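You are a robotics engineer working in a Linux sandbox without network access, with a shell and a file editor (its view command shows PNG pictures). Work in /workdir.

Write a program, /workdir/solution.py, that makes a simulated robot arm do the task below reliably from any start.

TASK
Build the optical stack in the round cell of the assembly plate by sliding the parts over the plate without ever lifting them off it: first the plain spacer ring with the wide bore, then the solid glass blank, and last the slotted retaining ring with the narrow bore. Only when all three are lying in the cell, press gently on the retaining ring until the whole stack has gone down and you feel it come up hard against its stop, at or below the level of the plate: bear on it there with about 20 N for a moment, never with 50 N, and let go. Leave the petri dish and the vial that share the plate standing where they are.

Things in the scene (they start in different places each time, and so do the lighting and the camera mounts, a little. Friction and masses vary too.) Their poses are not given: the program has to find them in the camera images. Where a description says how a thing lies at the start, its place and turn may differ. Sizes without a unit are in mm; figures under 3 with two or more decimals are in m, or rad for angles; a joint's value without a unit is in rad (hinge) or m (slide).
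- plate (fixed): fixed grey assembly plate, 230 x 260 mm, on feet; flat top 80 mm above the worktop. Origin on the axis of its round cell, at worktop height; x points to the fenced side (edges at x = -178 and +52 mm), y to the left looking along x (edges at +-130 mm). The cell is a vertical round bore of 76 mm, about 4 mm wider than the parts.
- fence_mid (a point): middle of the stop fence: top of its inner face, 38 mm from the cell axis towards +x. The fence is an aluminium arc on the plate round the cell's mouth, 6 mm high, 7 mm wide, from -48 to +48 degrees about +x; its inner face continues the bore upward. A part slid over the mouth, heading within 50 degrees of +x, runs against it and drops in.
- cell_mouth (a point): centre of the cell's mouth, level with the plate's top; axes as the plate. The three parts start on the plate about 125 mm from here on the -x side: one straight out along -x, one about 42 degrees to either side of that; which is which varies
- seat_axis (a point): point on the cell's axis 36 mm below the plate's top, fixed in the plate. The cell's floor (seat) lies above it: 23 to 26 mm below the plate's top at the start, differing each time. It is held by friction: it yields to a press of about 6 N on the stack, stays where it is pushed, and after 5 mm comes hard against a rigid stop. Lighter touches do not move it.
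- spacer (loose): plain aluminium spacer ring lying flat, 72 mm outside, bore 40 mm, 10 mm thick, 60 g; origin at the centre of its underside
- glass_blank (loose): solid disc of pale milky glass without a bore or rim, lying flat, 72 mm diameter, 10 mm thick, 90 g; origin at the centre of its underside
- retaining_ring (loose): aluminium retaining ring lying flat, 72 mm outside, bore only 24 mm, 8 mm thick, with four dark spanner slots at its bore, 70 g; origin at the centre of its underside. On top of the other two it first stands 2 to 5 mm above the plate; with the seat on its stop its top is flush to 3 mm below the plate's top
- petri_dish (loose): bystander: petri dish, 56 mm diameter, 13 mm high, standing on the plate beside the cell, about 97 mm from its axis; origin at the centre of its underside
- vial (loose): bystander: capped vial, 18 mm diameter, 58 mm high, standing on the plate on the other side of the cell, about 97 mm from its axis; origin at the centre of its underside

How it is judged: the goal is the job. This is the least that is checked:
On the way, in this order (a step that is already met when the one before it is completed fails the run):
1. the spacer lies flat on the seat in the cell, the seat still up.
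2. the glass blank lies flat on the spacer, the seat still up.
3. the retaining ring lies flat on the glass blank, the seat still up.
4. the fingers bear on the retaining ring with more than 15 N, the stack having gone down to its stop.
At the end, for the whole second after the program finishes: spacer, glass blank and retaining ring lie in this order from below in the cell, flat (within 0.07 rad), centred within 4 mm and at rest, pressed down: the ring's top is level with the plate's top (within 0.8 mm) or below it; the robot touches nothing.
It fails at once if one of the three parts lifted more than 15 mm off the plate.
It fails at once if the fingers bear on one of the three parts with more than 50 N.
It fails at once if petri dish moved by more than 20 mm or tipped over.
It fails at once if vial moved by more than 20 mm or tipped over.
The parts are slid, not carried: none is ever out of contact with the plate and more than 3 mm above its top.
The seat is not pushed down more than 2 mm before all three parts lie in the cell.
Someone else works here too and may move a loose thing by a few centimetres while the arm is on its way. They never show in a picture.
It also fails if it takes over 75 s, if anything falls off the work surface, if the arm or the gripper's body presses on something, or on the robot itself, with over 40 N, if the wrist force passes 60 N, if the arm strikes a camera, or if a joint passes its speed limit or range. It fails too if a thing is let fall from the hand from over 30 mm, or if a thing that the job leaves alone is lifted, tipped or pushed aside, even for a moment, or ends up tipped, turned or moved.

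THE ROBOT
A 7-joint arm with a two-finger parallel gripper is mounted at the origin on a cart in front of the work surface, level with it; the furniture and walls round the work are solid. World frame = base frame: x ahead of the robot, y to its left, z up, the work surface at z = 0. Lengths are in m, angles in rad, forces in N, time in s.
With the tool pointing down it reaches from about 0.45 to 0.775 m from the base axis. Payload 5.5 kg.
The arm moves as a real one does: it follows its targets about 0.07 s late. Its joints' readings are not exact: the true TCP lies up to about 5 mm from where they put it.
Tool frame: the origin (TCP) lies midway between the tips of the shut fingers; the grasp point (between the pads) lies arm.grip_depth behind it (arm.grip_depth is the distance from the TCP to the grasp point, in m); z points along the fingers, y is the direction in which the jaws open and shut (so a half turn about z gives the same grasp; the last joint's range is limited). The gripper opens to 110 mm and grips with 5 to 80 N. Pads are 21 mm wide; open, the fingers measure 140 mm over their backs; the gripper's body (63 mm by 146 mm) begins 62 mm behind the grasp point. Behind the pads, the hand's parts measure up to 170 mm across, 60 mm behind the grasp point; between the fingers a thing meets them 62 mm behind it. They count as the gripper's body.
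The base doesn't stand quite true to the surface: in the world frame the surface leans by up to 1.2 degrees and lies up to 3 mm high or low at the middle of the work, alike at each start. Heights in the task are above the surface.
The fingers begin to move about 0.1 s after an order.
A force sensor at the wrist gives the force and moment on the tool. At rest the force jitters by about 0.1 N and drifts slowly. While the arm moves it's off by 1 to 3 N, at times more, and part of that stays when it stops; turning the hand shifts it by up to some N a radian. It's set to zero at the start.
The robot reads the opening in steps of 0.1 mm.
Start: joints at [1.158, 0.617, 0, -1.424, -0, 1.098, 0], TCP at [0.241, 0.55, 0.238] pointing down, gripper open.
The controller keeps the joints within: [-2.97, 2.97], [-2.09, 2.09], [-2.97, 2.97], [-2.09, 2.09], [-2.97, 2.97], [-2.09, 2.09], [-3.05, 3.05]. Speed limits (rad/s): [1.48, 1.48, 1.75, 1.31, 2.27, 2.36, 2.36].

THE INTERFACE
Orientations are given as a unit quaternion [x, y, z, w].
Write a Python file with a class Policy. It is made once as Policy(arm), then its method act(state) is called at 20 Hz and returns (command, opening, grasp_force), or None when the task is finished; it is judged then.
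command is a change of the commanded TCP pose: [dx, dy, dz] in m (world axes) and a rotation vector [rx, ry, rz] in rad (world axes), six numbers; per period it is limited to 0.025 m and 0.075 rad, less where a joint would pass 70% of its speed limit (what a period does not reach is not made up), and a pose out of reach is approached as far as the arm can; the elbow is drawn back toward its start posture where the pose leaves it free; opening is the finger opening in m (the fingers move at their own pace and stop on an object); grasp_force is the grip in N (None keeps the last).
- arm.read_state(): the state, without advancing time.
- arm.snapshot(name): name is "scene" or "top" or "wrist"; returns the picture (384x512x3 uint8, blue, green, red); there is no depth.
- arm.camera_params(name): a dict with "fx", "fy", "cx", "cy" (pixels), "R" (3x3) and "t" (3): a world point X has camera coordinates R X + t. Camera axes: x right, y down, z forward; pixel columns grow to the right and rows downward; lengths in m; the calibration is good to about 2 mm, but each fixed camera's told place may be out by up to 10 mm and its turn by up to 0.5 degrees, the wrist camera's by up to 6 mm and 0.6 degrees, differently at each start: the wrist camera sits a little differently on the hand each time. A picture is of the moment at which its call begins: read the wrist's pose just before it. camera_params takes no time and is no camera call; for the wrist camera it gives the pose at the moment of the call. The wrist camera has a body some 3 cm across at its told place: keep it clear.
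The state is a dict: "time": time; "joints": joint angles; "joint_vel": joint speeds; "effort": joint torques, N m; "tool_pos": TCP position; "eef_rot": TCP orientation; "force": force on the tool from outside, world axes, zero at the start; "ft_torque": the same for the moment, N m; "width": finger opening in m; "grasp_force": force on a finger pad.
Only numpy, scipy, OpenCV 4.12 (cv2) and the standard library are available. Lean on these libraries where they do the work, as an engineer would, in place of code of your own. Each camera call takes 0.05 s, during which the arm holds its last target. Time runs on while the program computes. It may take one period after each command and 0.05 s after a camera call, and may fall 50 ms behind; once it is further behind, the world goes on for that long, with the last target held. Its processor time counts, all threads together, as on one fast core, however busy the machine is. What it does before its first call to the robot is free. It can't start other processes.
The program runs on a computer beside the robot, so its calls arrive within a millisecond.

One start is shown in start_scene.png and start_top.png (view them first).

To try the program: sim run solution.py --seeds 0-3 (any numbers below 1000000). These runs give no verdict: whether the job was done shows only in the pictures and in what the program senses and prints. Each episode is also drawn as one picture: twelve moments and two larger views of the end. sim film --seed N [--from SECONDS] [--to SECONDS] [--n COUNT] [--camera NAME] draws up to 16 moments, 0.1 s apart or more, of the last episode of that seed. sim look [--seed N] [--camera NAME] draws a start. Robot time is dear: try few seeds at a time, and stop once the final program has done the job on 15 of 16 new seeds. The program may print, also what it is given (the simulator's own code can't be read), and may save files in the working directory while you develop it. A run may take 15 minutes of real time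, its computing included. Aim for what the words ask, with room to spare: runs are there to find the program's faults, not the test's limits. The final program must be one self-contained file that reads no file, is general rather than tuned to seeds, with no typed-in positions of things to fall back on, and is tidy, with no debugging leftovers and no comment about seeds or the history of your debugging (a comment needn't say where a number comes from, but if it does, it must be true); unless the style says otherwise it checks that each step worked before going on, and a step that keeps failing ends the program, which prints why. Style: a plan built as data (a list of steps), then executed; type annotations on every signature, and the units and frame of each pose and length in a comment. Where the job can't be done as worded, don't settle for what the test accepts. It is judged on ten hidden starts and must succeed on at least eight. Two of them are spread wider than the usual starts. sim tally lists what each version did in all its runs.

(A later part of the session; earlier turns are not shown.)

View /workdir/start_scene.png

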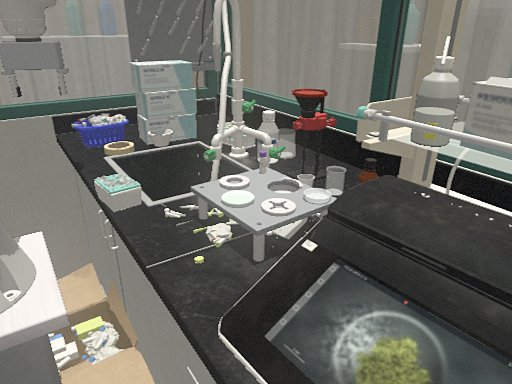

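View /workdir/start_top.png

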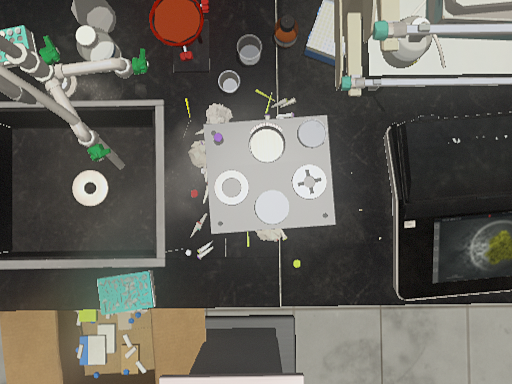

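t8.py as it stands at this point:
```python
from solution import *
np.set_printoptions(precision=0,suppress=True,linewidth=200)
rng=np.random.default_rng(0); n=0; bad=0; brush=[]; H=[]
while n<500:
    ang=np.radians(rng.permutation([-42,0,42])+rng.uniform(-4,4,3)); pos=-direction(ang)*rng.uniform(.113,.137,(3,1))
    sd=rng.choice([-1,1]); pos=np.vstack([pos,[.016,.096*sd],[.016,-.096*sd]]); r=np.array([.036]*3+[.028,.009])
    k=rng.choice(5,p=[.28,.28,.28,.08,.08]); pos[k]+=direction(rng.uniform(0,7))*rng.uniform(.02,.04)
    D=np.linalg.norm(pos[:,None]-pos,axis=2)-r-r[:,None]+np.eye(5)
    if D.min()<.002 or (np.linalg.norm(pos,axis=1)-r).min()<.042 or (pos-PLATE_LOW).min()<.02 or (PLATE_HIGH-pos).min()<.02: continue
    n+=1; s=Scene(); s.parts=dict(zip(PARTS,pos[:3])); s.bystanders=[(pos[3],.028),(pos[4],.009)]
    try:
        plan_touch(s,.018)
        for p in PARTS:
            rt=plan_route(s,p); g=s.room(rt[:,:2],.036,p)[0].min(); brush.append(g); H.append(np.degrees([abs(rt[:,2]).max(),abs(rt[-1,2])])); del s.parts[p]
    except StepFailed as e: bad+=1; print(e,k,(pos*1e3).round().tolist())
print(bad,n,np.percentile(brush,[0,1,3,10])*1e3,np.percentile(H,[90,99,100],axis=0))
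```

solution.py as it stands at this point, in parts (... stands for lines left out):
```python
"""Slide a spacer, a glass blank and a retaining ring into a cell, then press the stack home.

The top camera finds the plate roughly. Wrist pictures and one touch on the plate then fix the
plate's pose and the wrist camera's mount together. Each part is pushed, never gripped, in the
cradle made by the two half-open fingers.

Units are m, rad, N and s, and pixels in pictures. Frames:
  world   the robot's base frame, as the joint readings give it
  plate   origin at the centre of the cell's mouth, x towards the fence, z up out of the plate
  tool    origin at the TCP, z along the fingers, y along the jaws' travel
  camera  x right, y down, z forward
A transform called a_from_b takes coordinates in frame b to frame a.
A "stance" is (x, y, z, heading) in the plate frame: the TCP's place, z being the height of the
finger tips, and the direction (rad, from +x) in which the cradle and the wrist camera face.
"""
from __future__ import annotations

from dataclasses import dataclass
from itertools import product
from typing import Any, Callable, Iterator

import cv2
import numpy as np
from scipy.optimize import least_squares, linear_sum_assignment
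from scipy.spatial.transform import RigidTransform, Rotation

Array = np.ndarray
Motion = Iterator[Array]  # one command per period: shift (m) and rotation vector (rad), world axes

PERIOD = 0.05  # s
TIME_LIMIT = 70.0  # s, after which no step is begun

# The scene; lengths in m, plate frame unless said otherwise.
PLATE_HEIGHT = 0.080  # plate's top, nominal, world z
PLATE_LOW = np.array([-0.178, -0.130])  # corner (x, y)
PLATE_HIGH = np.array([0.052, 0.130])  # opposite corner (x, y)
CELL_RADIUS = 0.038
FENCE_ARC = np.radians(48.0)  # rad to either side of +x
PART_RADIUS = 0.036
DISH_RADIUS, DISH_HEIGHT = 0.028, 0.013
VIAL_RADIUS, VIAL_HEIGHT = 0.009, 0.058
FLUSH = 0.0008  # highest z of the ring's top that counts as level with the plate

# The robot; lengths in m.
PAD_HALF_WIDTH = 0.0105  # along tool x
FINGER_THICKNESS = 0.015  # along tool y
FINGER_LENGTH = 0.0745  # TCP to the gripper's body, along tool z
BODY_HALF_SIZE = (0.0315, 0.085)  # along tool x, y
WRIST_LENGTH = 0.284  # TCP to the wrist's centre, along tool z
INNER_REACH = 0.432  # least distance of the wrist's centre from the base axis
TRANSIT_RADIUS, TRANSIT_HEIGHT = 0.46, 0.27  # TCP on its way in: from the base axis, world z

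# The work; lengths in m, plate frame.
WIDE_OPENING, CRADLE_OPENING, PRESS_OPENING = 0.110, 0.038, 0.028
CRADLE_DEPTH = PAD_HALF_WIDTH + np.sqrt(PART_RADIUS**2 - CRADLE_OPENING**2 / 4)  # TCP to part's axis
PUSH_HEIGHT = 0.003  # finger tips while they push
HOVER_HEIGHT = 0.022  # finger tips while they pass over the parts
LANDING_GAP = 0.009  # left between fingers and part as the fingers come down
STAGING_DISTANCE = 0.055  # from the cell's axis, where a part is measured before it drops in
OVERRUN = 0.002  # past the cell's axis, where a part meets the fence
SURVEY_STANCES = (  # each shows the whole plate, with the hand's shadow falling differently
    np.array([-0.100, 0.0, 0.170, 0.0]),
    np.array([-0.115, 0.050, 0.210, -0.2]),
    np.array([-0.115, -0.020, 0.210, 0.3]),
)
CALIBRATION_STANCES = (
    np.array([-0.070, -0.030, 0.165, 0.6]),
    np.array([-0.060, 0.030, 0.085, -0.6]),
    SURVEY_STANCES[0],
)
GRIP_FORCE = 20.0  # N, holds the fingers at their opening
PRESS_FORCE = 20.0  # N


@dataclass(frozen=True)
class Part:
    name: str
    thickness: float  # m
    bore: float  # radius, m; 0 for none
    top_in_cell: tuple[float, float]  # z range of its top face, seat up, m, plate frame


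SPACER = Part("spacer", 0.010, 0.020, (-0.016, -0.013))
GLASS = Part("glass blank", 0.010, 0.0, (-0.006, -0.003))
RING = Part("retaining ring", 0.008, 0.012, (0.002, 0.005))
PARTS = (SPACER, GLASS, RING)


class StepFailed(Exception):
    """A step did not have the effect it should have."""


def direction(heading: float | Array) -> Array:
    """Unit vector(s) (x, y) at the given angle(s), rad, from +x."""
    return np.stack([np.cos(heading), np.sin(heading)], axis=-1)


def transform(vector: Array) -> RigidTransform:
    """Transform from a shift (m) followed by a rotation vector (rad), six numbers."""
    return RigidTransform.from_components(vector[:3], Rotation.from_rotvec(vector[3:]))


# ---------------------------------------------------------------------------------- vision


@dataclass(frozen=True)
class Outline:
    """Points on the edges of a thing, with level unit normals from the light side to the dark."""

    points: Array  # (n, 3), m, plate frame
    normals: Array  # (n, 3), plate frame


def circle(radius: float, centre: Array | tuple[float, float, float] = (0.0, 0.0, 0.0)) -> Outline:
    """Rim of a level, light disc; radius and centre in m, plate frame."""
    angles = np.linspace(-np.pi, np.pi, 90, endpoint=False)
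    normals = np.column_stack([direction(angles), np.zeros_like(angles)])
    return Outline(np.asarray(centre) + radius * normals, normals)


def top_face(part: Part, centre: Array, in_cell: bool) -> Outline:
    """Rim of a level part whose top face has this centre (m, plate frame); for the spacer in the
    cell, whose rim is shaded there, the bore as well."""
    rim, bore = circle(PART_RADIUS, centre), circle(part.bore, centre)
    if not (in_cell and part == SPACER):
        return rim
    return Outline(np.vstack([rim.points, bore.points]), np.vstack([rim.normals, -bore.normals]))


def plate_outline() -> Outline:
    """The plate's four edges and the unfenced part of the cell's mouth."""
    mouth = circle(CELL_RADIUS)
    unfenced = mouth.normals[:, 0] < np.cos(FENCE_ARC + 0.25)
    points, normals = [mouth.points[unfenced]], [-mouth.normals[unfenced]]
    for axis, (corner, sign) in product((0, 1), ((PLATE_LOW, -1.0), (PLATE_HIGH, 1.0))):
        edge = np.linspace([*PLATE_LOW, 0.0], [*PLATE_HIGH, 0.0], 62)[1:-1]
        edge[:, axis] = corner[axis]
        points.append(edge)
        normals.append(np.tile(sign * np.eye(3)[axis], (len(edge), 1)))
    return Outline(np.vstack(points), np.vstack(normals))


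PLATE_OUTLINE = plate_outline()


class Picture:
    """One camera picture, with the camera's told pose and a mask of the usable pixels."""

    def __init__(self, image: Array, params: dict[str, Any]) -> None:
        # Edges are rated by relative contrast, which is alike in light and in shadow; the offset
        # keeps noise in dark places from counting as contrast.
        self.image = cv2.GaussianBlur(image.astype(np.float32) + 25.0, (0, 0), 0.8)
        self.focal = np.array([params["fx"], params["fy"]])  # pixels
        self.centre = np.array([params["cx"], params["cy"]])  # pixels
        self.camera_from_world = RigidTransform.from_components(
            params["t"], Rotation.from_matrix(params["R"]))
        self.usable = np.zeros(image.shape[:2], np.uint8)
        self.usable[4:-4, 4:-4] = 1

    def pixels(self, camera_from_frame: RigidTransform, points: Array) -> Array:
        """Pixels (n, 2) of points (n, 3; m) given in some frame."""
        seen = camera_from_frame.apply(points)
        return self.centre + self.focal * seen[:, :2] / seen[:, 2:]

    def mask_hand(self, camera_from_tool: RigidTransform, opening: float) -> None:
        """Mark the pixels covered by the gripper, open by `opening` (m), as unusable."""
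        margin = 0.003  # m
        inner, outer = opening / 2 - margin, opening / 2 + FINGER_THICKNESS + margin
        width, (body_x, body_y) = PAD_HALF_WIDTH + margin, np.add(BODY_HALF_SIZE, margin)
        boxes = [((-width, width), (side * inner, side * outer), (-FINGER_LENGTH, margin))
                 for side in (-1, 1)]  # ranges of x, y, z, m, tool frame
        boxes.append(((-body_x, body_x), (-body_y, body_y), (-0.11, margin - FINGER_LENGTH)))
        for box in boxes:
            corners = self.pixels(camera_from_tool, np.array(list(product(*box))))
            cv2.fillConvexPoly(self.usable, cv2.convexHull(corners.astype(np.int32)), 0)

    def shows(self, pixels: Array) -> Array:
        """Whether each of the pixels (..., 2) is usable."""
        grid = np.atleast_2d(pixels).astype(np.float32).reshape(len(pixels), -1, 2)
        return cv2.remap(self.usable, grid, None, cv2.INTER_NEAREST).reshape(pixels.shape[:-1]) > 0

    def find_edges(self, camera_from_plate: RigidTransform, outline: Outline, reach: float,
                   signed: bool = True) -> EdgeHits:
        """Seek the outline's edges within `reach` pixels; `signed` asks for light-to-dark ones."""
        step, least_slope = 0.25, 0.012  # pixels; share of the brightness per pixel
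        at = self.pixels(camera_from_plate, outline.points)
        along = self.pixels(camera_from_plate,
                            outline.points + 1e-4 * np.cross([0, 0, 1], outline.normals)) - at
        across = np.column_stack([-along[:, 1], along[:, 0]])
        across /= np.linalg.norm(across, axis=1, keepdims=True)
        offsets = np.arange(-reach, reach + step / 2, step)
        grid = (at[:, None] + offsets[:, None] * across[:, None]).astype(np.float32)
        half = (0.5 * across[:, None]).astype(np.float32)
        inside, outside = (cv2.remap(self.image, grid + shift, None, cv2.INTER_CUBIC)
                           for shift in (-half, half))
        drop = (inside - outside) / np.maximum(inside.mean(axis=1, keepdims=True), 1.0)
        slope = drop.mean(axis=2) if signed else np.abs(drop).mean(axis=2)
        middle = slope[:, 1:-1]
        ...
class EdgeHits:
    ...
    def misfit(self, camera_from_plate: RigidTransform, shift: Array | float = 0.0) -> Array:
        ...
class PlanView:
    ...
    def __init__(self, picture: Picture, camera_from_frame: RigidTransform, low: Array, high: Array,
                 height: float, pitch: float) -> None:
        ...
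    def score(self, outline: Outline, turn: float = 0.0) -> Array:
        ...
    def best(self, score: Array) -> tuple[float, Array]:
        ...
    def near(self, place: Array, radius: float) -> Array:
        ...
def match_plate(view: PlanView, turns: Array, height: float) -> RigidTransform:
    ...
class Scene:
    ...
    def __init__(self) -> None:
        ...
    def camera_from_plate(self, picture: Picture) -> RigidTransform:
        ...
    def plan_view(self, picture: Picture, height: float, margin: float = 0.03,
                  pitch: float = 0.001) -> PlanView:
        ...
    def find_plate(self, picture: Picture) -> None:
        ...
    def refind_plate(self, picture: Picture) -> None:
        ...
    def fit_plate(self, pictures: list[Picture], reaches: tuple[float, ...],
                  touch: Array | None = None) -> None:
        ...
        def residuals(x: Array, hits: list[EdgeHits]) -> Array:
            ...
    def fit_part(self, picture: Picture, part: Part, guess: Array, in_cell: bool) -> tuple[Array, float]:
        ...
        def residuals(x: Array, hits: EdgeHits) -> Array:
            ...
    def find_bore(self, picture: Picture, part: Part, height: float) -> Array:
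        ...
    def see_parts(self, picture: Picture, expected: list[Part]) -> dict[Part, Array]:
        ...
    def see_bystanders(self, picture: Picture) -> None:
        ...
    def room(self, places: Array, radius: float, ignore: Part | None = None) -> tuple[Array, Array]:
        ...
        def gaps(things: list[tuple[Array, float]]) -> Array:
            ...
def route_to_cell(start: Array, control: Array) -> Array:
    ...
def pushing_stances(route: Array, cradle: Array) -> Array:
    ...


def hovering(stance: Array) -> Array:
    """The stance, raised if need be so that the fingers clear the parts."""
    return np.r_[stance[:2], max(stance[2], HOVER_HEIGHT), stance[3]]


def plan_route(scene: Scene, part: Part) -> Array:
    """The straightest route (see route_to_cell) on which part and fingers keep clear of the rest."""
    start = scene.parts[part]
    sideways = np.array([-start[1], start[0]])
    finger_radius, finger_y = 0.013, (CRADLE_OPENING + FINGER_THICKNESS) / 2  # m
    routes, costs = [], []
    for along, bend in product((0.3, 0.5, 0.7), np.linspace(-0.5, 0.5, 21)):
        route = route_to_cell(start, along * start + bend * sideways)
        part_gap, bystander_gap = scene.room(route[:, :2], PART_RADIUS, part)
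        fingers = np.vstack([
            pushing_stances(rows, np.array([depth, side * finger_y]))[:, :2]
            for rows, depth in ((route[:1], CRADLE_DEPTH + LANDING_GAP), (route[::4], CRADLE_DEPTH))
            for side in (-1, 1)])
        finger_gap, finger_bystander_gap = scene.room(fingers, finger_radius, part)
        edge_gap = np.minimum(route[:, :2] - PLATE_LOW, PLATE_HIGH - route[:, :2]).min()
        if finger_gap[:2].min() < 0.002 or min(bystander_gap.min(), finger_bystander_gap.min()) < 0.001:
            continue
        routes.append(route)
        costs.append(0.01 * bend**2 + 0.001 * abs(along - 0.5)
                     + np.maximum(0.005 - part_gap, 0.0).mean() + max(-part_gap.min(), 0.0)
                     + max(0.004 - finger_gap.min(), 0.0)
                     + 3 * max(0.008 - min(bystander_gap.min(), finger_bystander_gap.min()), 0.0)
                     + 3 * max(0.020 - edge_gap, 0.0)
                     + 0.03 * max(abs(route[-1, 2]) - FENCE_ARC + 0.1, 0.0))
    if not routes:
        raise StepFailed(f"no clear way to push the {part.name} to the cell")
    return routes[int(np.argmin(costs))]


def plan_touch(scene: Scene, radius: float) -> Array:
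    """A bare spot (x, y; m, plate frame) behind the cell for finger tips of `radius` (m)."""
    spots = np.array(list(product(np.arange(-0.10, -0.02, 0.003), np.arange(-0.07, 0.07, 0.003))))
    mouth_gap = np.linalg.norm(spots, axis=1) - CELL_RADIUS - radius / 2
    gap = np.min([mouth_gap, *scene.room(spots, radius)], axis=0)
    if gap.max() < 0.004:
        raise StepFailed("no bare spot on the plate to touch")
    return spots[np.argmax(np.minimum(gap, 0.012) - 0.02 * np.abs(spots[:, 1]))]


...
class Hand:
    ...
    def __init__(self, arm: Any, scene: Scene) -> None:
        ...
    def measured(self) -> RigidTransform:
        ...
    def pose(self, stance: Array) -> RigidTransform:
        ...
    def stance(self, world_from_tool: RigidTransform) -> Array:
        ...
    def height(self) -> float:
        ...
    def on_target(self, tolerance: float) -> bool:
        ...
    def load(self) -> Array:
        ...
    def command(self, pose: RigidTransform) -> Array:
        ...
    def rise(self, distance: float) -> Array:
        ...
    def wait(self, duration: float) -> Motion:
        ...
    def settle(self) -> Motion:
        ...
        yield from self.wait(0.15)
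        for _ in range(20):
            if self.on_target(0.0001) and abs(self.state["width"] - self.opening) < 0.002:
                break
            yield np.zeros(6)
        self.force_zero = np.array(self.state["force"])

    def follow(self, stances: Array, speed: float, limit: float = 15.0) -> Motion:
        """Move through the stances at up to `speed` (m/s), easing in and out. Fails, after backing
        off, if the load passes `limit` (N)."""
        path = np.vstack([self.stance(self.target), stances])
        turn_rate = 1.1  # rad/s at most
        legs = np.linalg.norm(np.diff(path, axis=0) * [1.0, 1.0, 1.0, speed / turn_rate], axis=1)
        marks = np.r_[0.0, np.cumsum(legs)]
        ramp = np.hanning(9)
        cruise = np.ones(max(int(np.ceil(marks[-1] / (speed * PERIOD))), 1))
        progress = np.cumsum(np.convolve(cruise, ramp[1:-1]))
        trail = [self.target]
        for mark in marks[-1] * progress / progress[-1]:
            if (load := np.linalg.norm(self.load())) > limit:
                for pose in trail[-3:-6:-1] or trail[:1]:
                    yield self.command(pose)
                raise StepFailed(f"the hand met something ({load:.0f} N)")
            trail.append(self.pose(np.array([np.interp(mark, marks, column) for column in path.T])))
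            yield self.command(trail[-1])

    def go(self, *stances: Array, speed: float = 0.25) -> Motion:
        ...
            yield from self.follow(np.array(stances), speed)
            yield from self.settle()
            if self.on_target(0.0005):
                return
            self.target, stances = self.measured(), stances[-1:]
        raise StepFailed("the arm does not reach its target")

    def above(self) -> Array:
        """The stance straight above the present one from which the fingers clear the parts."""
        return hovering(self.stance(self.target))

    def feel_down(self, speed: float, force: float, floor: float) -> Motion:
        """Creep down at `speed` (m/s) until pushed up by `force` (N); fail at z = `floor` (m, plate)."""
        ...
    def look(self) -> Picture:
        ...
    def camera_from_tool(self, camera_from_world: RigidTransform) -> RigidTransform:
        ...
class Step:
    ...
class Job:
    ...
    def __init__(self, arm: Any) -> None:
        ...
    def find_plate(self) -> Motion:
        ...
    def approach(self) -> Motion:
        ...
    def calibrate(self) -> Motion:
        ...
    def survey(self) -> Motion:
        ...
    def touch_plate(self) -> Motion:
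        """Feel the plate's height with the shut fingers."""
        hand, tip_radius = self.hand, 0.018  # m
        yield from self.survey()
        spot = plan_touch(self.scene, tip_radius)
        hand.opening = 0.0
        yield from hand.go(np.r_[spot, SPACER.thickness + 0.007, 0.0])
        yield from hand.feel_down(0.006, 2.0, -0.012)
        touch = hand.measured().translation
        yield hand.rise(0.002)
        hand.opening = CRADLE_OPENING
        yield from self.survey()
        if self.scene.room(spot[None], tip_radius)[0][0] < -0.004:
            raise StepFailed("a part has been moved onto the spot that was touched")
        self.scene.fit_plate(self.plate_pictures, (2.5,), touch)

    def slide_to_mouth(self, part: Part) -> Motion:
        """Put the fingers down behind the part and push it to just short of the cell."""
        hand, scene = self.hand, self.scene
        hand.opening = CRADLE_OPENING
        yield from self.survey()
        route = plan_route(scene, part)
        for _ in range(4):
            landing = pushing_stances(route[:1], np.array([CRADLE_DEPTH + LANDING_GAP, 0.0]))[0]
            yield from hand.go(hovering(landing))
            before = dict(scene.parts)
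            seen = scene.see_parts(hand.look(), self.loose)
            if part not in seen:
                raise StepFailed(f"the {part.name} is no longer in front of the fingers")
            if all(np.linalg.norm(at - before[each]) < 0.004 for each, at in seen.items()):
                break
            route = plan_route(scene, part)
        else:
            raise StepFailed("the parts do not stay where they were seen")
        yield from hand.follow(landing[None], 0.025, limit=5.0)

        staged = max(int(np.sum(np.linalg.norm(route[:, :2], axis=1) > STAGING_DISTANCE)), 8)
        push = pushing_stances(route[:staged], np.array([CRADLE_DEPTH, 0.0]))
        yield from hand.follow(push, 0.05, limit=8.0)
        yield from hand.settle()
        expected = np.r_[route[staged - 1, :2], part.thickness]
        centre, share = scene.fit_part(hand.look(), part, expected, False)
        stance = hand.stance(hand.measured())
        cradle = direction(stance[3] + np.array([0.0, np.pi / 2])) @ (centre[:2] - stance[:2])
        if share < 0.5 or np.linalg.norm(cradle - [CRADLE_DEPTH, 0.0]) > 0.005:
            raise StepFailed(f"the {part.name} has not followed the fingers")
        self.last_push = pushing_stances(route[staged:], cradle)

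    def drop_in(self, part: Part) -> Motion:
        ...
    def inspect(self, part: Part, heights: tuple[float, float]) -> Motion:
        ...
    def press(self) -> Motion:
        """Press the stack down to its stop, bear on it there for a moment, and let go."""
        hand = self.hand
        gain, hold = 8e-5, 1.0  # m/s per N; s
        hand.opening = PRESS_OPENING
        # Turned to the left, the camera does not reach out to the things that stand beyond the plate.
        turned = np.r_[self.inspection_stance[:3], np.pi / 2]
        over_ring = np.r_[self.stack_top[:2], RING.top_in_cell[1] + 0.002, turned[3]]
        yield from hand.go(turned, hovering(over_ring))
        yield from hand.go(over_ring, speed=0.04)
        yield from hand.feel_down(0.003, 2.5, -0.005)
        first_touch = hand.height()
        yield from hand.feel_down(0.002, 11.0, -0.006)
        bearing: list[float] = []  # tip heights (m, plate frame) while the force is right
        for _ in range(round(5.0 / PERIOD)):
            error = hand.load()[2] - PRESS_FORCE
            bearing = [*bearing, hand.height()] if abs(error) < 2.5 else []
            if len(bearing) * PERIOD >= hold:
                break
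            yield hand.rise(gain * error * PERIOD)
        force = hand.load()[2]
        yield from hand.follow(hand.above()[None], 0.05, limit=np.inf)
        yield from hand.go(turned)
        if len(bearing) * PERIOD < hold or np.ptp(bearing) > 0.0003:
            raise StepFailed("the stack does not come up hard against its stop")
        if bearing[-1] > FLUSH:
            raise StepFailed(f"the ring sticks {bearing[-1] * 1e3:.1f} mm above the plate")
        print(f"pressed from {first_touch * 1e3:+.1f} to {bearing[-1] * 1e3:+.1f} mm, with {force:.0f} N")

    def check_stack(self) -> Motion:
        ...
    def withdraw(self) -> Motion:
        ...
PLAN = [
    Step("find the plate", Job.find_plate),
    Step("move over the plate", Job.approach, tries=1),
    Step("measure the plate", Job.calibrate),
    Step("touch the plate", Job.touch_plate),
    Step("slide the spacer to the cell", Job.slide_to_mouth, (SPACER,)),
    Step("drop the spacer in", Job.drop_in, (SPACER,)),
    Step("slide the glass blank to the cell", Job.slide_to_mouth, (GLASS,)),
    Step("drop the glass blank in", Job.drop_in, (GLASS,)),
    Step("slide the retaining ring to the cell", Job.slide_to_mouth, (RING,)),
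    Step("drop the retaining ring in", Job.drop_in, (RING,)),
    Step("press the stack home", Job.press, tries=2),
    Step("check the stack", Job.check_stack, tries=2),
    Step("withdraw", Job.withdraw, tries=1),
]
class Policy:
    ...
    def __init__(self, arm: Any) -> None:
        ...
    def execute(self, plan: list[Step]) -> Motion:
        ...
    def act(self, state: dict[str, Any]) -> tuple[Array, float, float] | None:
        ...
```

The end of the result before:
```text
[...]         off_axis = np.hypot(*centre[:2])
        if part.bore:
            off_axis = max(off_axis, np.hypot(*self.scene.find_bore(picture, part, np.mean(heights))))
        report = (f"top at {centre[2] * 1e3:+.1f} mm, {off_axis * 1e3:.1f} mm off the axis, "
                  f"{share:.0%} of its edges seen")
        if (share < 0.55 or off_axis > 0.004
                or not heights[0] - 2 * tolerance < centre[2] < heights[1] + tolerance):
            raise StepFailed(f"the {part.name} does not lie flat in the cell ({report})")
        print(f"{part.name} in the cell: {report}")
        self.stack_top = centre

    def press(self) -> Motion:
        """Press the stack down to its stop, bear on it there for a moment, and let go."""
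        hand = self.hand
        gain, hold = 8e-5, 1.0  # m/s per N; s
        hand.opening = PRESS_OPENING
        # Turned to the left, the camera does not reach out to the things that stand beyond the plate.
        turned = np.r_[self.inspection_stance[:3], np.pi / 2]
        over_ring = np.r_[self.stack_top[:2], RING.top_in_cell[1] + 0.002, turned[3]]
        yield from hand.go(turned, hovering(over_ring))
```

```bash
cd /workdir; python3 - <<'E'
s=open('solution.py').read()
def rep(a,b):
    global s
    assert s.count(a)==1,a
    s=s.replace(a,b)
rep("turned = np.r_[self.inspection_stance[:3], np.pi / 2]","turned = np.array([-0.040, 0.025, HOVER_HEIGHT, np.pi / 2])  # stance")
rep("limit: float = 15.0","limit: float = 20.0")
rep("feel_down(0.006, 2.0,","feel_down(0.006, 3.0,")
open('solution.py','w').write(s)
import pickle,glob,numpy as np
for f in sorted(glob.glob('data/r_*')):
    l=pickle.load(open(f,'rb'))[0]
    if l[-1,0]<40: continue
    F=np.linalg.norm(l[:,5:8],axis=1); m=(l[:,0]<14)&(l[:,3]<.0165); i=np.where(m)[0]; k=i[np.argmax(l[i,7]>2)]
    push=(l[:,0]>16)&(abs(l[:,10]-.003)<1e-4)&(np.hypot(l[:,1],l[:,2])>.02)
    print(f,'creep noise %.1f touch peak %.1f push max %.1f free max %.1f'%(abs(l[i[0]:k-1,7]).max(),l[i,7].max(),F[push].max(),F[l[:,3]>.02].max()))
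E
sim run solution.py --seeds 100-107
```

```text
data/r_549_081.pkl creep noise 0.4 touch peak 15.1 push max 2.0 free max 7.0
data/r_567_068.pkl creep noise 0.4 touch peak 2.6 push max 1.6 free max 6.7
data/r_591_053.pkl creep noise 0.6 touch peak 14.1 push max 1.9 free max 9.7
data/r_591_113.pkl creep noise 0.8 touch peak 9.0 push max 1.7 free max 7.4
data/r_635_083.pkl creep noise 0.7 touch peak 14.2 push max 2.4 free max 8.8
data/r_651_003.pkl creep noise 0.6 touch peak 11.0 push max 2.1 free max 6.1
data/r_658_151.pkl creep noise 0.5 touch peak 12.4 push max 1.8 free max 8.1
seed 100: ran (56.62 s, 1.12 s of it while the program computed)
  peaks (forces smoothed over 0.04 s; joint_speed as a share of its limit): {'wrist_N': 20.32, 'joint_speed': 0.46}
  printed:
    spacer in the cell: top at -15.2 mm, 2.8 mm off the axis, 96% of its edges seen
    glass blank in the cell: top at -5.8 mm, 0.6 mm off the axis, 100% of its edges seen
    retaining ring in the cell: top at +2.5 mm, 1.5 mm off the axis, 100% of its edges seen
    pressed from +4.2 to -0.9 mm, with 20 N
    retaining ring in the cell: top at -2.6 mm, 1.6 mm off the axis, 97% of its edges seen
    Done after 55.3 s.
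seed 101: ran (58.31 s, 1.21 s of it while the program computed)
  peaks (forces smoothed over 0.04 s; joint_speed as a share of its limit): {'wrist_N': 19.91, 'joint_speed': 0.57}
  printed:
    spacer in the cell: top at -17.3 mm, 1.0 mm off the axis, 98% of its edges seen
    glass blank in the cell: top at -8.2 mm, 1.8 mm off the axis, 100% of its edges seen
    retaining ring in the cell: top at +0.2 mm, 1.7 mm off the axis, 100% of its edges seen
    pressed from +2.0 to -2.9 mm, with 20 N
    retaining ring in the cell: top at -4.4 mm, 1.4 mm off the axis, 100% of its edges seen
    Done after 57.0 s.
seed 102: ran (56.37 s, 1.17 s of it while the program computed)
  peaks (forces smoothed over 0.04 s; joint_speed as a share of its limit): {'wrist_N': 19.99, 'joint_speed': 0.51}
  printed:
    spacer in the cell: top at -15.9 mm, 1.9 mm off the axis, 96% of its edges seen
    glass blank in the cell: top at -7.2 mm, 0.7 mm off the axis, 100% of its edges seen
    retaining ring in the cell: top at +1.4 mm, 0.6 mm off the axis, 100% of its edges seen
    pressed from +3.2 to -1.9 mm, with 20 N
    retaining ring in the cell: top at -3.4 mm, 1.1 mm off the axis, 98% of its edges seen
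    Done after 55.1 s.
seed 103: ran (56.12 s, 1.22 s of it while the program computed)
  peaks (forces smoothed over 0.04 s; joint_speed as a share of its limit): {'wrist_N': 20.04, 'joint_speed': 0.57}
  printed:
    spacer in the cell: top at -14.9 mm, 1.1 mm off the axis, 95% of its edges seen
    glass blank in the cell: top at -5.4 mm, 1.5 mm off the axis, 100% of its edges seen
    retaining ring in the cell: top at +2.7 mm, 1.6 mm off the axis, 100% of its edges seen
    pressed from +4.6 to -0.4 mm, with 20 N
    retaining ring in the cell: top at -1.9 mm, 1.6 mm off the axis, 100% of its edges seen
    Done after 54.8 s.
seed 104: ran (57.56 s, 1.21 s of it while the program computed)
  peaks (forces smoothed over 0.04 s; joint_speed as a share of its limit): {'wrist_N': 20.08, 'joint_speed': 0.44}
  printed:
    spacer in the cell: top at -17.2 mm, 1.2 mm off the axis, 98% of its edges seen
    glass blank in the cell: top at -8.2 mm, 1.5 mm off the axis, 100% of its edges seen
    retaining ring in the cell: top at +1.1 mm, 2.5 mm off the axis, 87% of its edges seen
    pressed from +2.0 to -3.0 mm, with 20 N
    retaining ring in the cell: top at -3.4 mm, 2.1 mm off the axis, 94% of its edges seen
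    Done after 56.3 s.
seed 105: ran (56.87 s, 1.27 s of it while the program computed)
  peaks (forces smoothed over 0.04 s; joint_speed as a share of its limit): {'wrist_N': 20.15, 'joint_speed': 0.5}
  printed:
    spacer in the cell: top at -16.5 mm, 1.0 mm off the axis, 97% of its edges seen
    glass blank in the cell: top at -6.9 mm, 1.0 mm off the axis, 100% of its edges seen
    retaining ring in the cell: top at +0.9 mm, 2.5 mm off the axis, 100% of its edges seen
    pressed from +2.5 to -2.6 mm, with 20 N
    retaining ring in the cell: top at -3.7 mm, 1.8 mm off the axis, 99% of its edges seen
    Done after 55.6 s.
seed 106: ran (57.1 s, 1.15 s of it while the program computed)
  peaks (forces smoothed over 0.04 s; joint_speed as a share of its limit): {'wrist_N': 19.68, 'joint_speed': 0.52}
  printed:
    spacer in the cell: top at -15.6 mm, 1.4 mm off the axis, 98% of its edges seen
    glass blank in the cell: top at -6.3 mm, 2.1 mm off the axis, 100% of its edges seen
    retaining ring in the cell: top at +2.3 mm, 1.5 mm off the axis, 100% of its edges seen
    pressed from +4.1 to -1.0 mm, with 20 N
    retaining ring in the cell: top at -2.3 mm, 1.6 mm off the axis, 100% of its edges seen
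    Done after 55.8 s.
seed 107: stopped at 13.84 s: the arm or the gripper's body pressed on something with over 40 N (gripper body/arm wrist3 on analyser_c1) (13.84 s, 0.89 s of it while the program computed)
  peaks (forces smoothed over 0.04 s; joint_speed as a share of its limit): {'wrist_N': 41.81, 'joint_speed': 0.43}
seed 100 drawn, picture: /workdir/pics/film_31_100.png
seed 101 drawn, picture: /workdir/pics/film_31_101.png
seed 102 drawn, picture: /workdir/pics/film_31_102.png
seed 103 drawn, picture: /workdir/pics/film_31_103.png
seed 104 drawn, picture: /workdir/pics/film_31_104.png
seed 105 drawn, picture: /workdir/pics/film_31_105.png
seed 106 drawn, picture: /workdir/pics/film_31_106.png
seed 107 drawn, picture: /workdir/pics/film_31_107.png
8 run
Traceback (most recent call last):
  File "<stdin>", line 16, in <module>
ValueError: zero-size array to reduction operation maximum which has no identity
```

View /workdir/pics/film_31_107.png

```bash
cd /workdir; sim look --seed 107 --camera top; sim film --seed 107 --from 13.3 --to 13.84 --n 4 --camera scene
```

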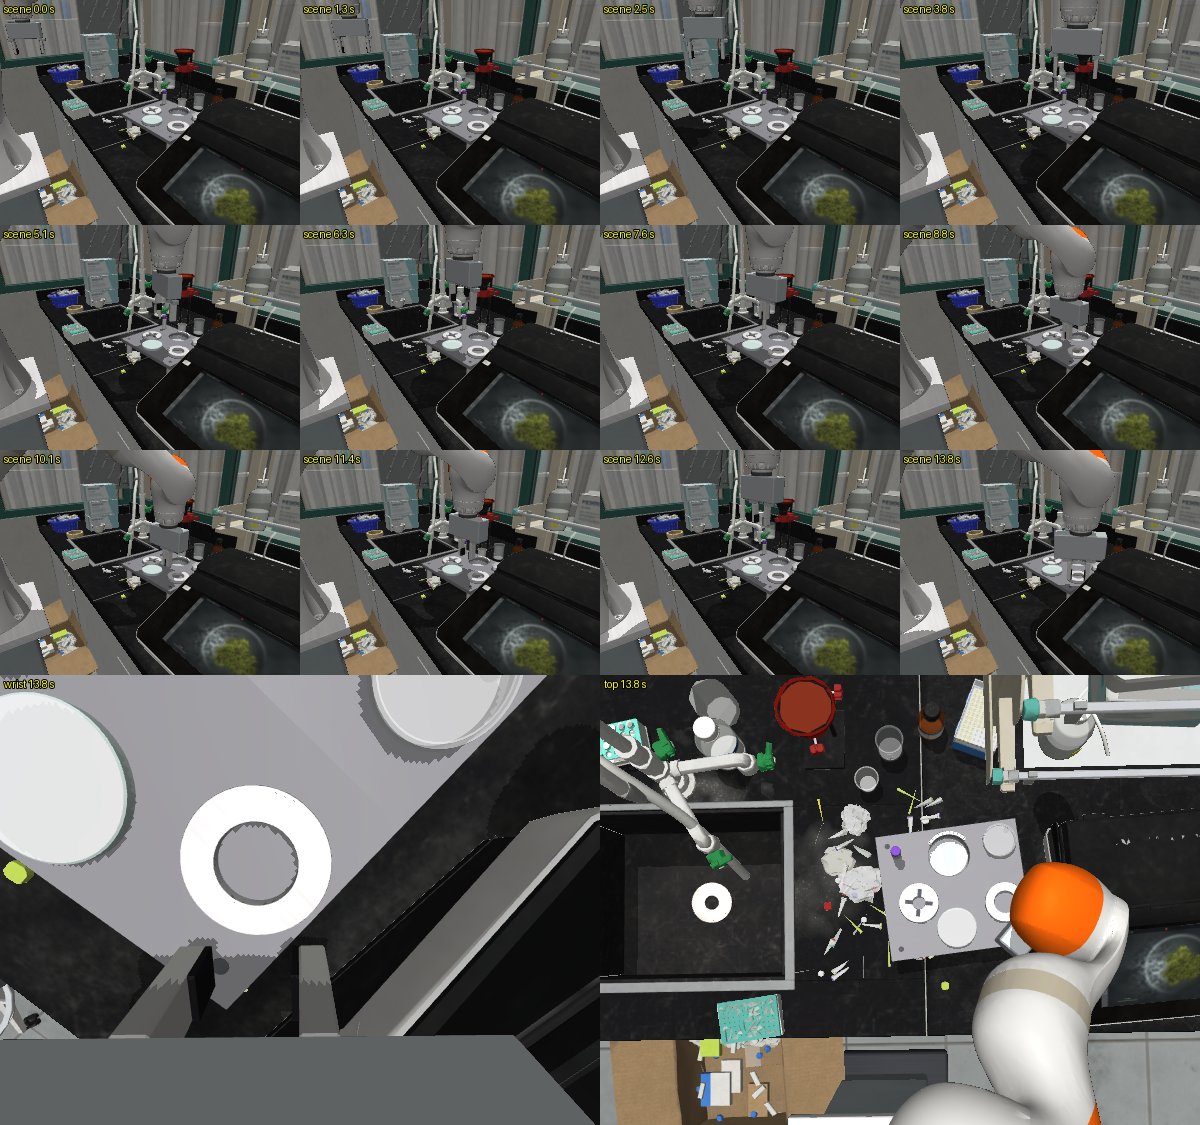

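```text
picture: /workdir/pics/look_4.png
picture: /workdir/pics/part_2_107.png
```

```bash
cd /workdir; cat > t9.py <<'E'
import pickle,glob
from solution import *
log,pics=pickle.load(open('data/r_658_151.pkl','rb'))
out=[]
for i in (1,3,7,8):
    t,im,p,W,M,st=pics[i]; q=Picture(im,p); c=RigidTransform.from_matrix(pics[-1][4])*q.camera_from_world
    im=cv2.resize((255*(im/255.)**.55).astype(np.uint8),None,fx=2,fy=2)
    for y,z,col in ((-.32,0,(255,0,0)),(-.32,.1,(0,255,0)),(-.32,.17,(0,0,255)),(-.34,.17,(0,255,255))):
        X=np.array([[x,y,z] for x in np.arange(.4,.71,.02)]); X=X[c.apply(X)[:,2]>.03]
        for u,x in zip(q.pixels(c,X),X):
            u=tuple(np.rint(u*2).astype(int).tolist()); cv2.circle(im,u,3,col,-1)
            if round(x[0]*100)%10==0: cv2.putText(im,'%.1f'%x[0],u,0,.5,col)
    out.append(im)
cv2.imwrite('m.png',np.vstack([np.hstack(out[:2]),np.hstack(out[2:])]))
for f in glob.glob('data/r_*'):
    log,pics=pickle.load(open(f,'rb')); W=RigidTransform.from_matrix(pics[-1][3]); l=log[(log[:,3]<.01)&(log[:,0]>14)]
    if not len(l): continue
    C=np.vstack([W.apply(np.c_[l[:,1:3]+a*direction(l[:,4])+b*direction(l[:,4]+np.pi/2),l[:,3]]) for a in (-.0315,.0315) for b in (-.073,.073)])
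    print(f,C[C[:,1].argmin()].round(3),C[C[:,1].argmax()].round(3))
E
python3 t9.py
```

View /workdir/m.png

```text
data/r_660_096.pkl [ 0.517 -0.257  0.088] [0.601 0.11  0.09 ]
data/r_567_068.pkl [ 0.488 -0.278  0.088] [0.487 0.093 0.086]
data/r_664_122.pkl [ 0.524 -0.287  0.086] [0.677 0.058 0.089]
data/r_651_003.pkl [ 0.586 -0.203  0.089] [0.566 0.18  0.086]
data/r_658_151.pkl [ 0.533 -0.325  0.09 ] [0.626 0.06  0.091]
data/r_635_083.pkl [ 0.473 -0.246  0.089] [0.567 0.115 0.087]
data/r_591_113.pkl [ 0.457 -0.289  0.086] [0.544 0.084 0.089]
data/r_591_053.pkl [ 0.447 -0.231  0.088] [0.497 0.148 0.088]
data/r_549_081.pkl [ 0.493 -0.255  0.088] [0.458 0.112 0.084]
```

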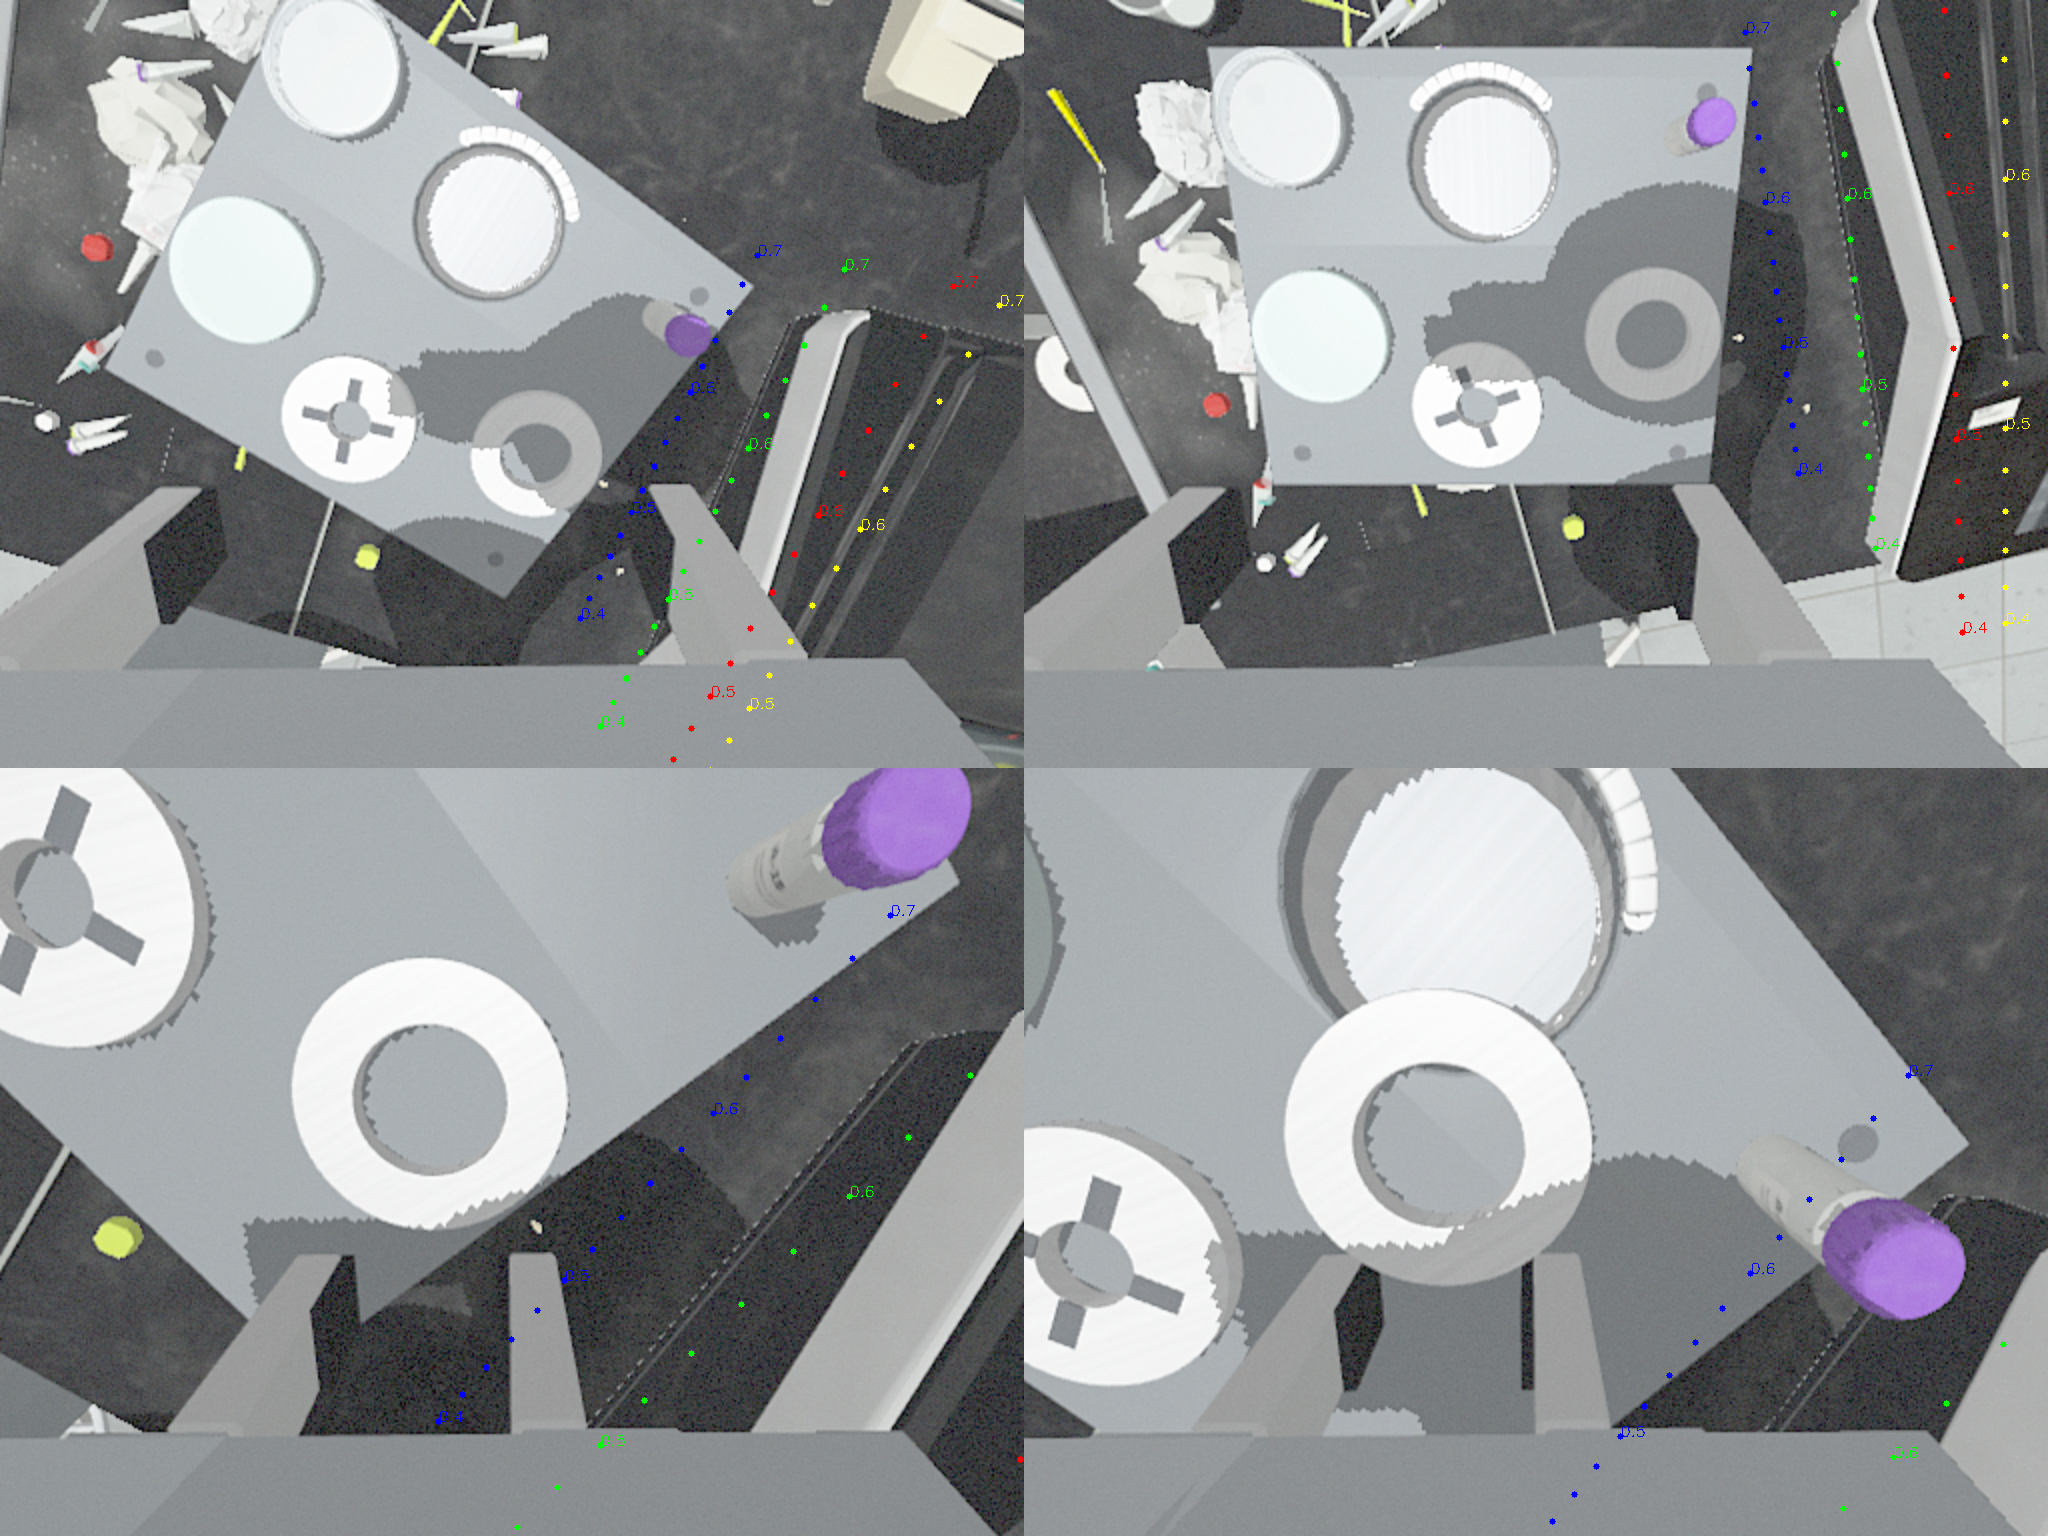

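```bash
cd /workdir; cp solution.py v1.py; python3 - <<'E'
s=open('solution.py').read()
def rep(a,b):
    global s
    assert s.count(a)==1,a
    s=s.replace(a,b)
rep('''Each part is pushed, never gripped, in the
cradle made by the two half-open fingers.
''','''Each part is pushed into the cell in the
cradle made by the two half-open fingers. Where the bench's furniture leaves the hand no room
behind a part, the part is first drawn inward between the pads, held down on the plate.
''')
rep("Callable, Iterator","Callable, Generator, Iterator")
rep("BODY_HALF_SIZE = (0.0315, 0.085)","BODY_HALF_SIZE = (0.0315, 0.073)")
rep('''world z

# The work''','''world z
AISLE = (-0.305, 0.250)  # world y between which the gripper's body keeps clear of the furniture
AISLE_SLACK = 0.018  # how far it may leave that range where there is no other way

# The work''')
rep("WIDE_OPENING, CRADLE_OPENING, PRESS_OPENING = 0.110, 0.038, 0.028","WIDE_OPENING, STRADDLE_OPENING, CRADLE_OPENING, PRESS_OPENING = 0.110, 0.084, 0.038, 0.028")
rep("GRIP_FORCE = 20.0  # N, holds the fingers at their opening","GRIP_FORCE = 6.0  # N")
rep('''FENCE_ARC = np.radians(48.0)  # rad to either side of +x
''','''FENCE_ARC = np.radians(48.0)  # rad to either side of +x
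FENCE_WIDTH = 0.007
''')
a=s.index("def plan_route("); b=s.index("def plan_touch")
s=s[:a]+'''@dataclass(frozen=True)
class Slide:
    """One movement of a part over the plate."""

    route: Array  # rows of the part's axis (x, y) and the hand's heading; m and rad, plate frame
    opening: float = CRADLE_OPENING  # m, as the fingers come down
    depth: float = CRADLE_DEPTH  # m, by which the TCP trails the part's axis
    gap: float = LANDING_GAP  # m, by which it comes down further back still

    def stances(self) -> Array:
        """The stance in which the fingers come down, then one for each row of the route."""
        return np.vstack([pushing_stances(self.route[:1], np.array([self.depth + self.gap, 0.0])),
                          pushing_stances(self.route, np.array([self.depth, 0.0]))])


def straight_push(start: Array) -> Slide:
    """The push from `start` (x, y; m, plate frame) straight to the cell."""
    return Slide(route_to_cell(start, start / 2))


def overhang(scene: Scene, slide: Slide) -> float:
    """How far (m) the gripper's body leaves the aisle during a slide; negative if it stays inside."""
    stances, plate = slide.stances(), scene.world_from_plate
    middle = plate.apply(stances[:, :3])[:, 1]
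    headings = stances[:, 3] + plate.rotation.as_rotvec()[2]
    half_width = np.abs(direction(headings)) @ BODY_HALF_SIZE[::-1]
    return float(np.max([AISLE[0] - middle + half_width, middle + half_width - AISLE[1]]))


def hazard(scene: Scene, part: Part, slide: Slide) -> float:
    """A weighted sum of the clearances (m) that a slide lacks; infinite if it must not be made."""
    places, stances = slide.route[:, :2], slide.stances()
    finger_radius = np.hypot(PAD_HALF_WIDTH, FINGER_THICKNESS / 2)
    spread = (slide.opening + FINGER_THICKNESS) / 2 * direction(stances[:, 3] + np.pi / 2)
    fingers = np.stack([stances[:, :2] + spread, stances[:, :2] - spread], axis=1).reshape(-1, 2)
    fence = (CELL_RADIUS + FENCE_WIDTH / 2) * direction(np.linspace(-FENCE_ARC, FENCE_ARC, 9))
    part_gap, part_bystander_gap = scene.room(places, PART_RADIUS, part)
    finger_gap, finger_bystander_gap = scene.room(fingers, finger_radius, part)
    fence_gap = cdist(fingers, fence).min() - finger_radius - FENCE_WIDTH / 2
    forbidden_gap = min(part_bystander_gap.min(), finger_bystander_gap.min(), fence_gap)
    edge_gap = np.minimum(places - PLATE_LOW, PLATE_HIGH - places).min()
    outside = overhang(scene, slide)
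    if finger_gap[:2].min() < 0.002 or forbidden_gap < 0.001 or outside > AISLE_SLACK:
        return np.inf
    return (np.maximum(0.005 - part_gap, 0.0).mean() + max(-part_gap.min(), 0.0)
            + max(0.004 - finger_gap.min(), 0.0) + 3 * max(0.008 - forbidden_gap, 0.0)
            + 3 * max(0.020 - edge_gap, 0.0) + max(outside, 0.0))


def cheapest(options: list[tuple[float, Slide]], part: Part) -> Slide:
    """The slide of least cost."""
    costs = [cost for cost, _ in options]
    if not np.isfinite(costs).any():
        raise StepFailed(f"no clear way to slide the {part.name}")
    return options[int(np.argmin(costs))][1]


def plan_push(scene: Scene, part: Part) -> Slide:
    """The straightest push to the cell that keeps clear of the rest and ends facing the fence."""
    start = scene.parts[part]
    sideways = np.array([-start[1], start[0]])
    options = []
    for along, bend in product((0.3, 0.5, 0.7), np.linspace(-0.5, 0.5, 21)):
        slide = Slide(route_to_cell(start, along * start + bend * sideways))
        past_fence = max(abs(slide.route[-1, 2]) - FENCE_ARC + 0.1, 0.0)  # rad
        detour = 0.01 * bend**2 + 0.001 * abs(along - 0.5)
        options.append((hazard(scene, part, slide) + detour + 0.03 * past_fence, slide))
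    return cheapest(options, part)


def plan_draw(scene: Scene, part: Part) -> Slide:
    """A slide between the pads, the hand narrow side on to the furniture, to where a push can begin."""
    start, plate = scene.parts[part], scene.world_from_plate
    inward = np.sign(np.mean(AISLE) - plate.apply([*start, 0.0])[1]) * np.pi / 2  # rad, world frame
    options = []
    for distance, bearing in product(STAGING_DISTANCE + np.array([0.0, 0.01, 0.025]),
                                     np.arctan2(-start[1], -start[0]) + np.linspace(-0.6, 0.6, 13)):
        goal = -distance * direction(bearing)
        onward = hazard(scene, part, straight_push(goal)) + 0.03 * max(abs(bearing) - FENCE_ARC, 0.0)
        for turn in np.linspace(-0.6, 0.6, 7) if np.isfinite(onward) else ():
            heading = inward + turn - plate.rotation.as_rotvec()[2]
            slide = Slide(np.linspace([*start, heading], [*goal, heading], 20), STRADDLE_OPENING, 0.0, 0.0)
            effort = 0.002 * abs(turn) + 0.02 * np.linalg.norm(goal - start)
            options.append((onward + hazard(scene, part, slide) + effort, slide))
    return cheapest(options, part)


'''+s[b:]
rep("from scipy.spatial.transform","from scipy.spatial.distance import cdist\nfrom scipy.spatial.transform")
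a=s.index("    def slide_to_mouth"); b=s.index("        staged = max(")
s=s[:a]+'''    def come_down(self, part: Part,
                  planner: Callable[[Scene, Part], Slide]) -> Generator[Array, None, Slide]:
        """Plan a slide and put the fingers down for it, planning anew if a last look shows a change."""
        hand, scene = self.hand, self.scene
        for _ in range(4):
            slide = planner(scene, part)
            landing = slide.stances()[0]
            hand.opening = slide.opening
            yield from hand.go(hovering(landing))
            before = dict(scene.parts)
            seen = scene.see_parts(hand.look(), self.loose)
            if part not in seen:
                raise StepFailed(f"the {part.name} is no longer where it was seen")
            if all(np.linalg.norm(at - before[each]) < 0.004 for each, at in seen.items()):
                yield from hand.follow(landing[None], 0.025, limit=5.0)
                return slide
        raise StepFailed("the parts do not stay where they were seen")

    def draw_inward(self, part: Part) -> Motion:
        """Slide the part away from the furniture between the pads, bearing down on it as it goes."""
        hand = self.hand
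        slide = yield from self.come_down(part, plan_draw)
        stances = slide.stances()[1:]
        stances[:, 2] -= np.linspace(0.0002, 0.0008, len(stances))  # m, so that it stays on the plate
        try:
            hand.opening = 2 * PART_RADIUS - 0.006
            yield from hand.wait(0.5)
            if abs(hand.state["width"] - 2 * PART_RADIUS) > 0.003:
                raise StepFailed(f"the {part.name} is not between the pads")
            yield from hand.follow(stances, 0.05, limit=30.0)
        except StepFailed:
            yield from hand.release()
            raise
        yield from hand.release()
        yield from hand.go(hand.above(), speed=0.1)
        self.scene.parts[part] = slide.route[-1, :2]

    def slide_to_mouth(self, part: Part) -> Motion:
        """Put the fingers down behind the part and push it to just short of the cell."""
        hand, scene = self.hand, self.scene
        hand.opening = CRADLE_OPENING
        yield from self.survey()
        start = scene.parts[part]
        if overhang(scene, straight_push(start)) > 0.0 and np.hypot(*start) > STAGING_DISTANCE + 0.01:
            yield from self.draw_inward(part)
        route = (yield from self.come_down(part, plan_push)).route
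'''+s[b:]
rep('''    def above(self)''','''    def release(self) -> Motion:
        """Open the fingers from a part."""
        self.opening = STRADDLE_OPENING
        yield from self.settle()

    def above(self)''')
open('solution.py','w').write(s)
E
cat > t8.py <<'E'
from solution import *
import time
np.set_printoptions(precision=1,suppress=True,linewidth=200)
rng=np.random.default_rng(0); n=0; bad=0; R=[]
while n<300:
    ang=np.radians(rng.permutation([-42,0,42])+rng.uniform(-4,4,3)); pos=-direction(ang)*rng.uniform(.118,.135,(3,1))
    sd=rng.choice([-1,1]); pos=np.vstack([pos,[.016,.096*sd],[.016,-.096*sd]]); r=np.array([.036]*3+[.028,.009])
    k=rng.choice(5,p=[.28,.28,.28,.08,.08]); pos[k]+=direction(rng.uniform(0,7))*rng.uniform(.02,.04)*(rng.random()<.5)
    D=np.linalg.norm(pos[:,None]-pos,axis=2)-r-r[:,None]+np.eye(5)
    if D.min()<.002 or (np.linalg.norm(pos,axis=1)-r).min()<.042 or (pos-PLATE_LOW).min()<.02 or (PLATE_HIGH-pos).min()<.02: continue
    n+=1; s=Scene(); s.parts=dict(zip(PARTS,pos[:3])); s.bystanders=[(pos[3],.028),(pos[4],.009)]
    y,yaw=rng.uniform(-.18,-.09),rng.uniform(-.3,.3); s.world_from_plate=transform(np.array([.6,y,.08,0,0,yaw])); nd=0
    try:
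        for p in PARTS:
            if overhang(s,straight_push(s.parts[p]))>0:
                t=time.process_time(); d=plan_draw(s,p); t=time.process_time()-t; nd+=1; s.parts[p]=d.route[-1,:2]; u=plan_push(s,p)
                R.append((overhang(s,d)*1e3,overhang(s,u)*1e3,-s.room(d.route[:,:2],.036,p)[0].min()*1e3,hazard(s,p,d)*1e3,abs(np.degrees(u.route[-1,2])),t*1e3,nd))
            else: plan_push(s,p)
            del s.parts[p]
    except StepFailed as e: bad+=1; print(e,k,round(y,3),round(yaw,2),(pos*1e3).round().tolist())
print(bad,n,len(R)); print(np.percentile(R,[50,90,97,100],axis=0))
E
OMP_NUM_THREADS=1 python3 t8.py;  awk 'length>108' solution.py
```

```text
no clear way to slide the spacer 4 -0.177 0.14 [[-105.0, -83.0], [-89.0, 92.0], [-130.0, -6.0], [16.0, 96.0], [16.0, -96.0]]
no clear way to slide the glass blank 3 -0.176 0.19 [[-99.0, 91.0], [-89.0, -87.0], [-127.0, -2.0], [16.0, -96.0], [16.0, 96.0]]
no clear way to slide the retaining ring 3 -0.166 0.13 [[-121.0, 5.0], [-102.0, 87.0], [-94.0, -89.0], [-12.0, -104.0], [16.0, 96.0]]
no clear way to slide the glass blank 1 -0.177 0.1 [[-86.0, 86.0], [-74.0, -73.0], [-125.0, 2.0], [16.0, -96.0], [16.0, 96.0]]
no clear way to slide the glass blank 1 -0.157 0.19 [[-92.0, 84.0], [-55.0, -92.0], [-125.0, 8.0], [16.0, -96.0], [16.0, 96.0]]
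no clear way to slide the spacer 1 -0.18 0.14 [[-91.0, -76.0], [-127.0, 6.0], [-89.0, 78.0], [16.0, 96.0], [16.0, -96.0]]
no clear way to slide the spacer 1 -0.173 0.29 [[-98.0, -83.0], [-118.0, -7.0], [-87.0, 89.0], [16.0, -96.0], [16.0, 96.0]]
no clear way to slide the retaining ring 2 -0.179 0.24 [[-120.0, -7.0], [-100.0, 89.0], [-107.0, -103.0], [16.0, 96.0], [16.0, -96.0]]
no clear way to slide the retaining ring 2 -0.161 0.08 [[-123.0, 6.0], [-85.0, 83.0], [-64.0, -90.0], [16.0, -96.0], [16.0, 96.0]]
9 300 222
[[-37.   -6.8 -41.3   0.   37.6  58.8   1. ]
 [ -3.1  -0.9  -8.7   0.5  41.1  82.8   1. ]
 [  4.1   0.5  -4.7   7.1  42.1  90.8   1. ]
 [ 16.5  11.7   3.6  16.5  57.7 103.2   2. ]]
```

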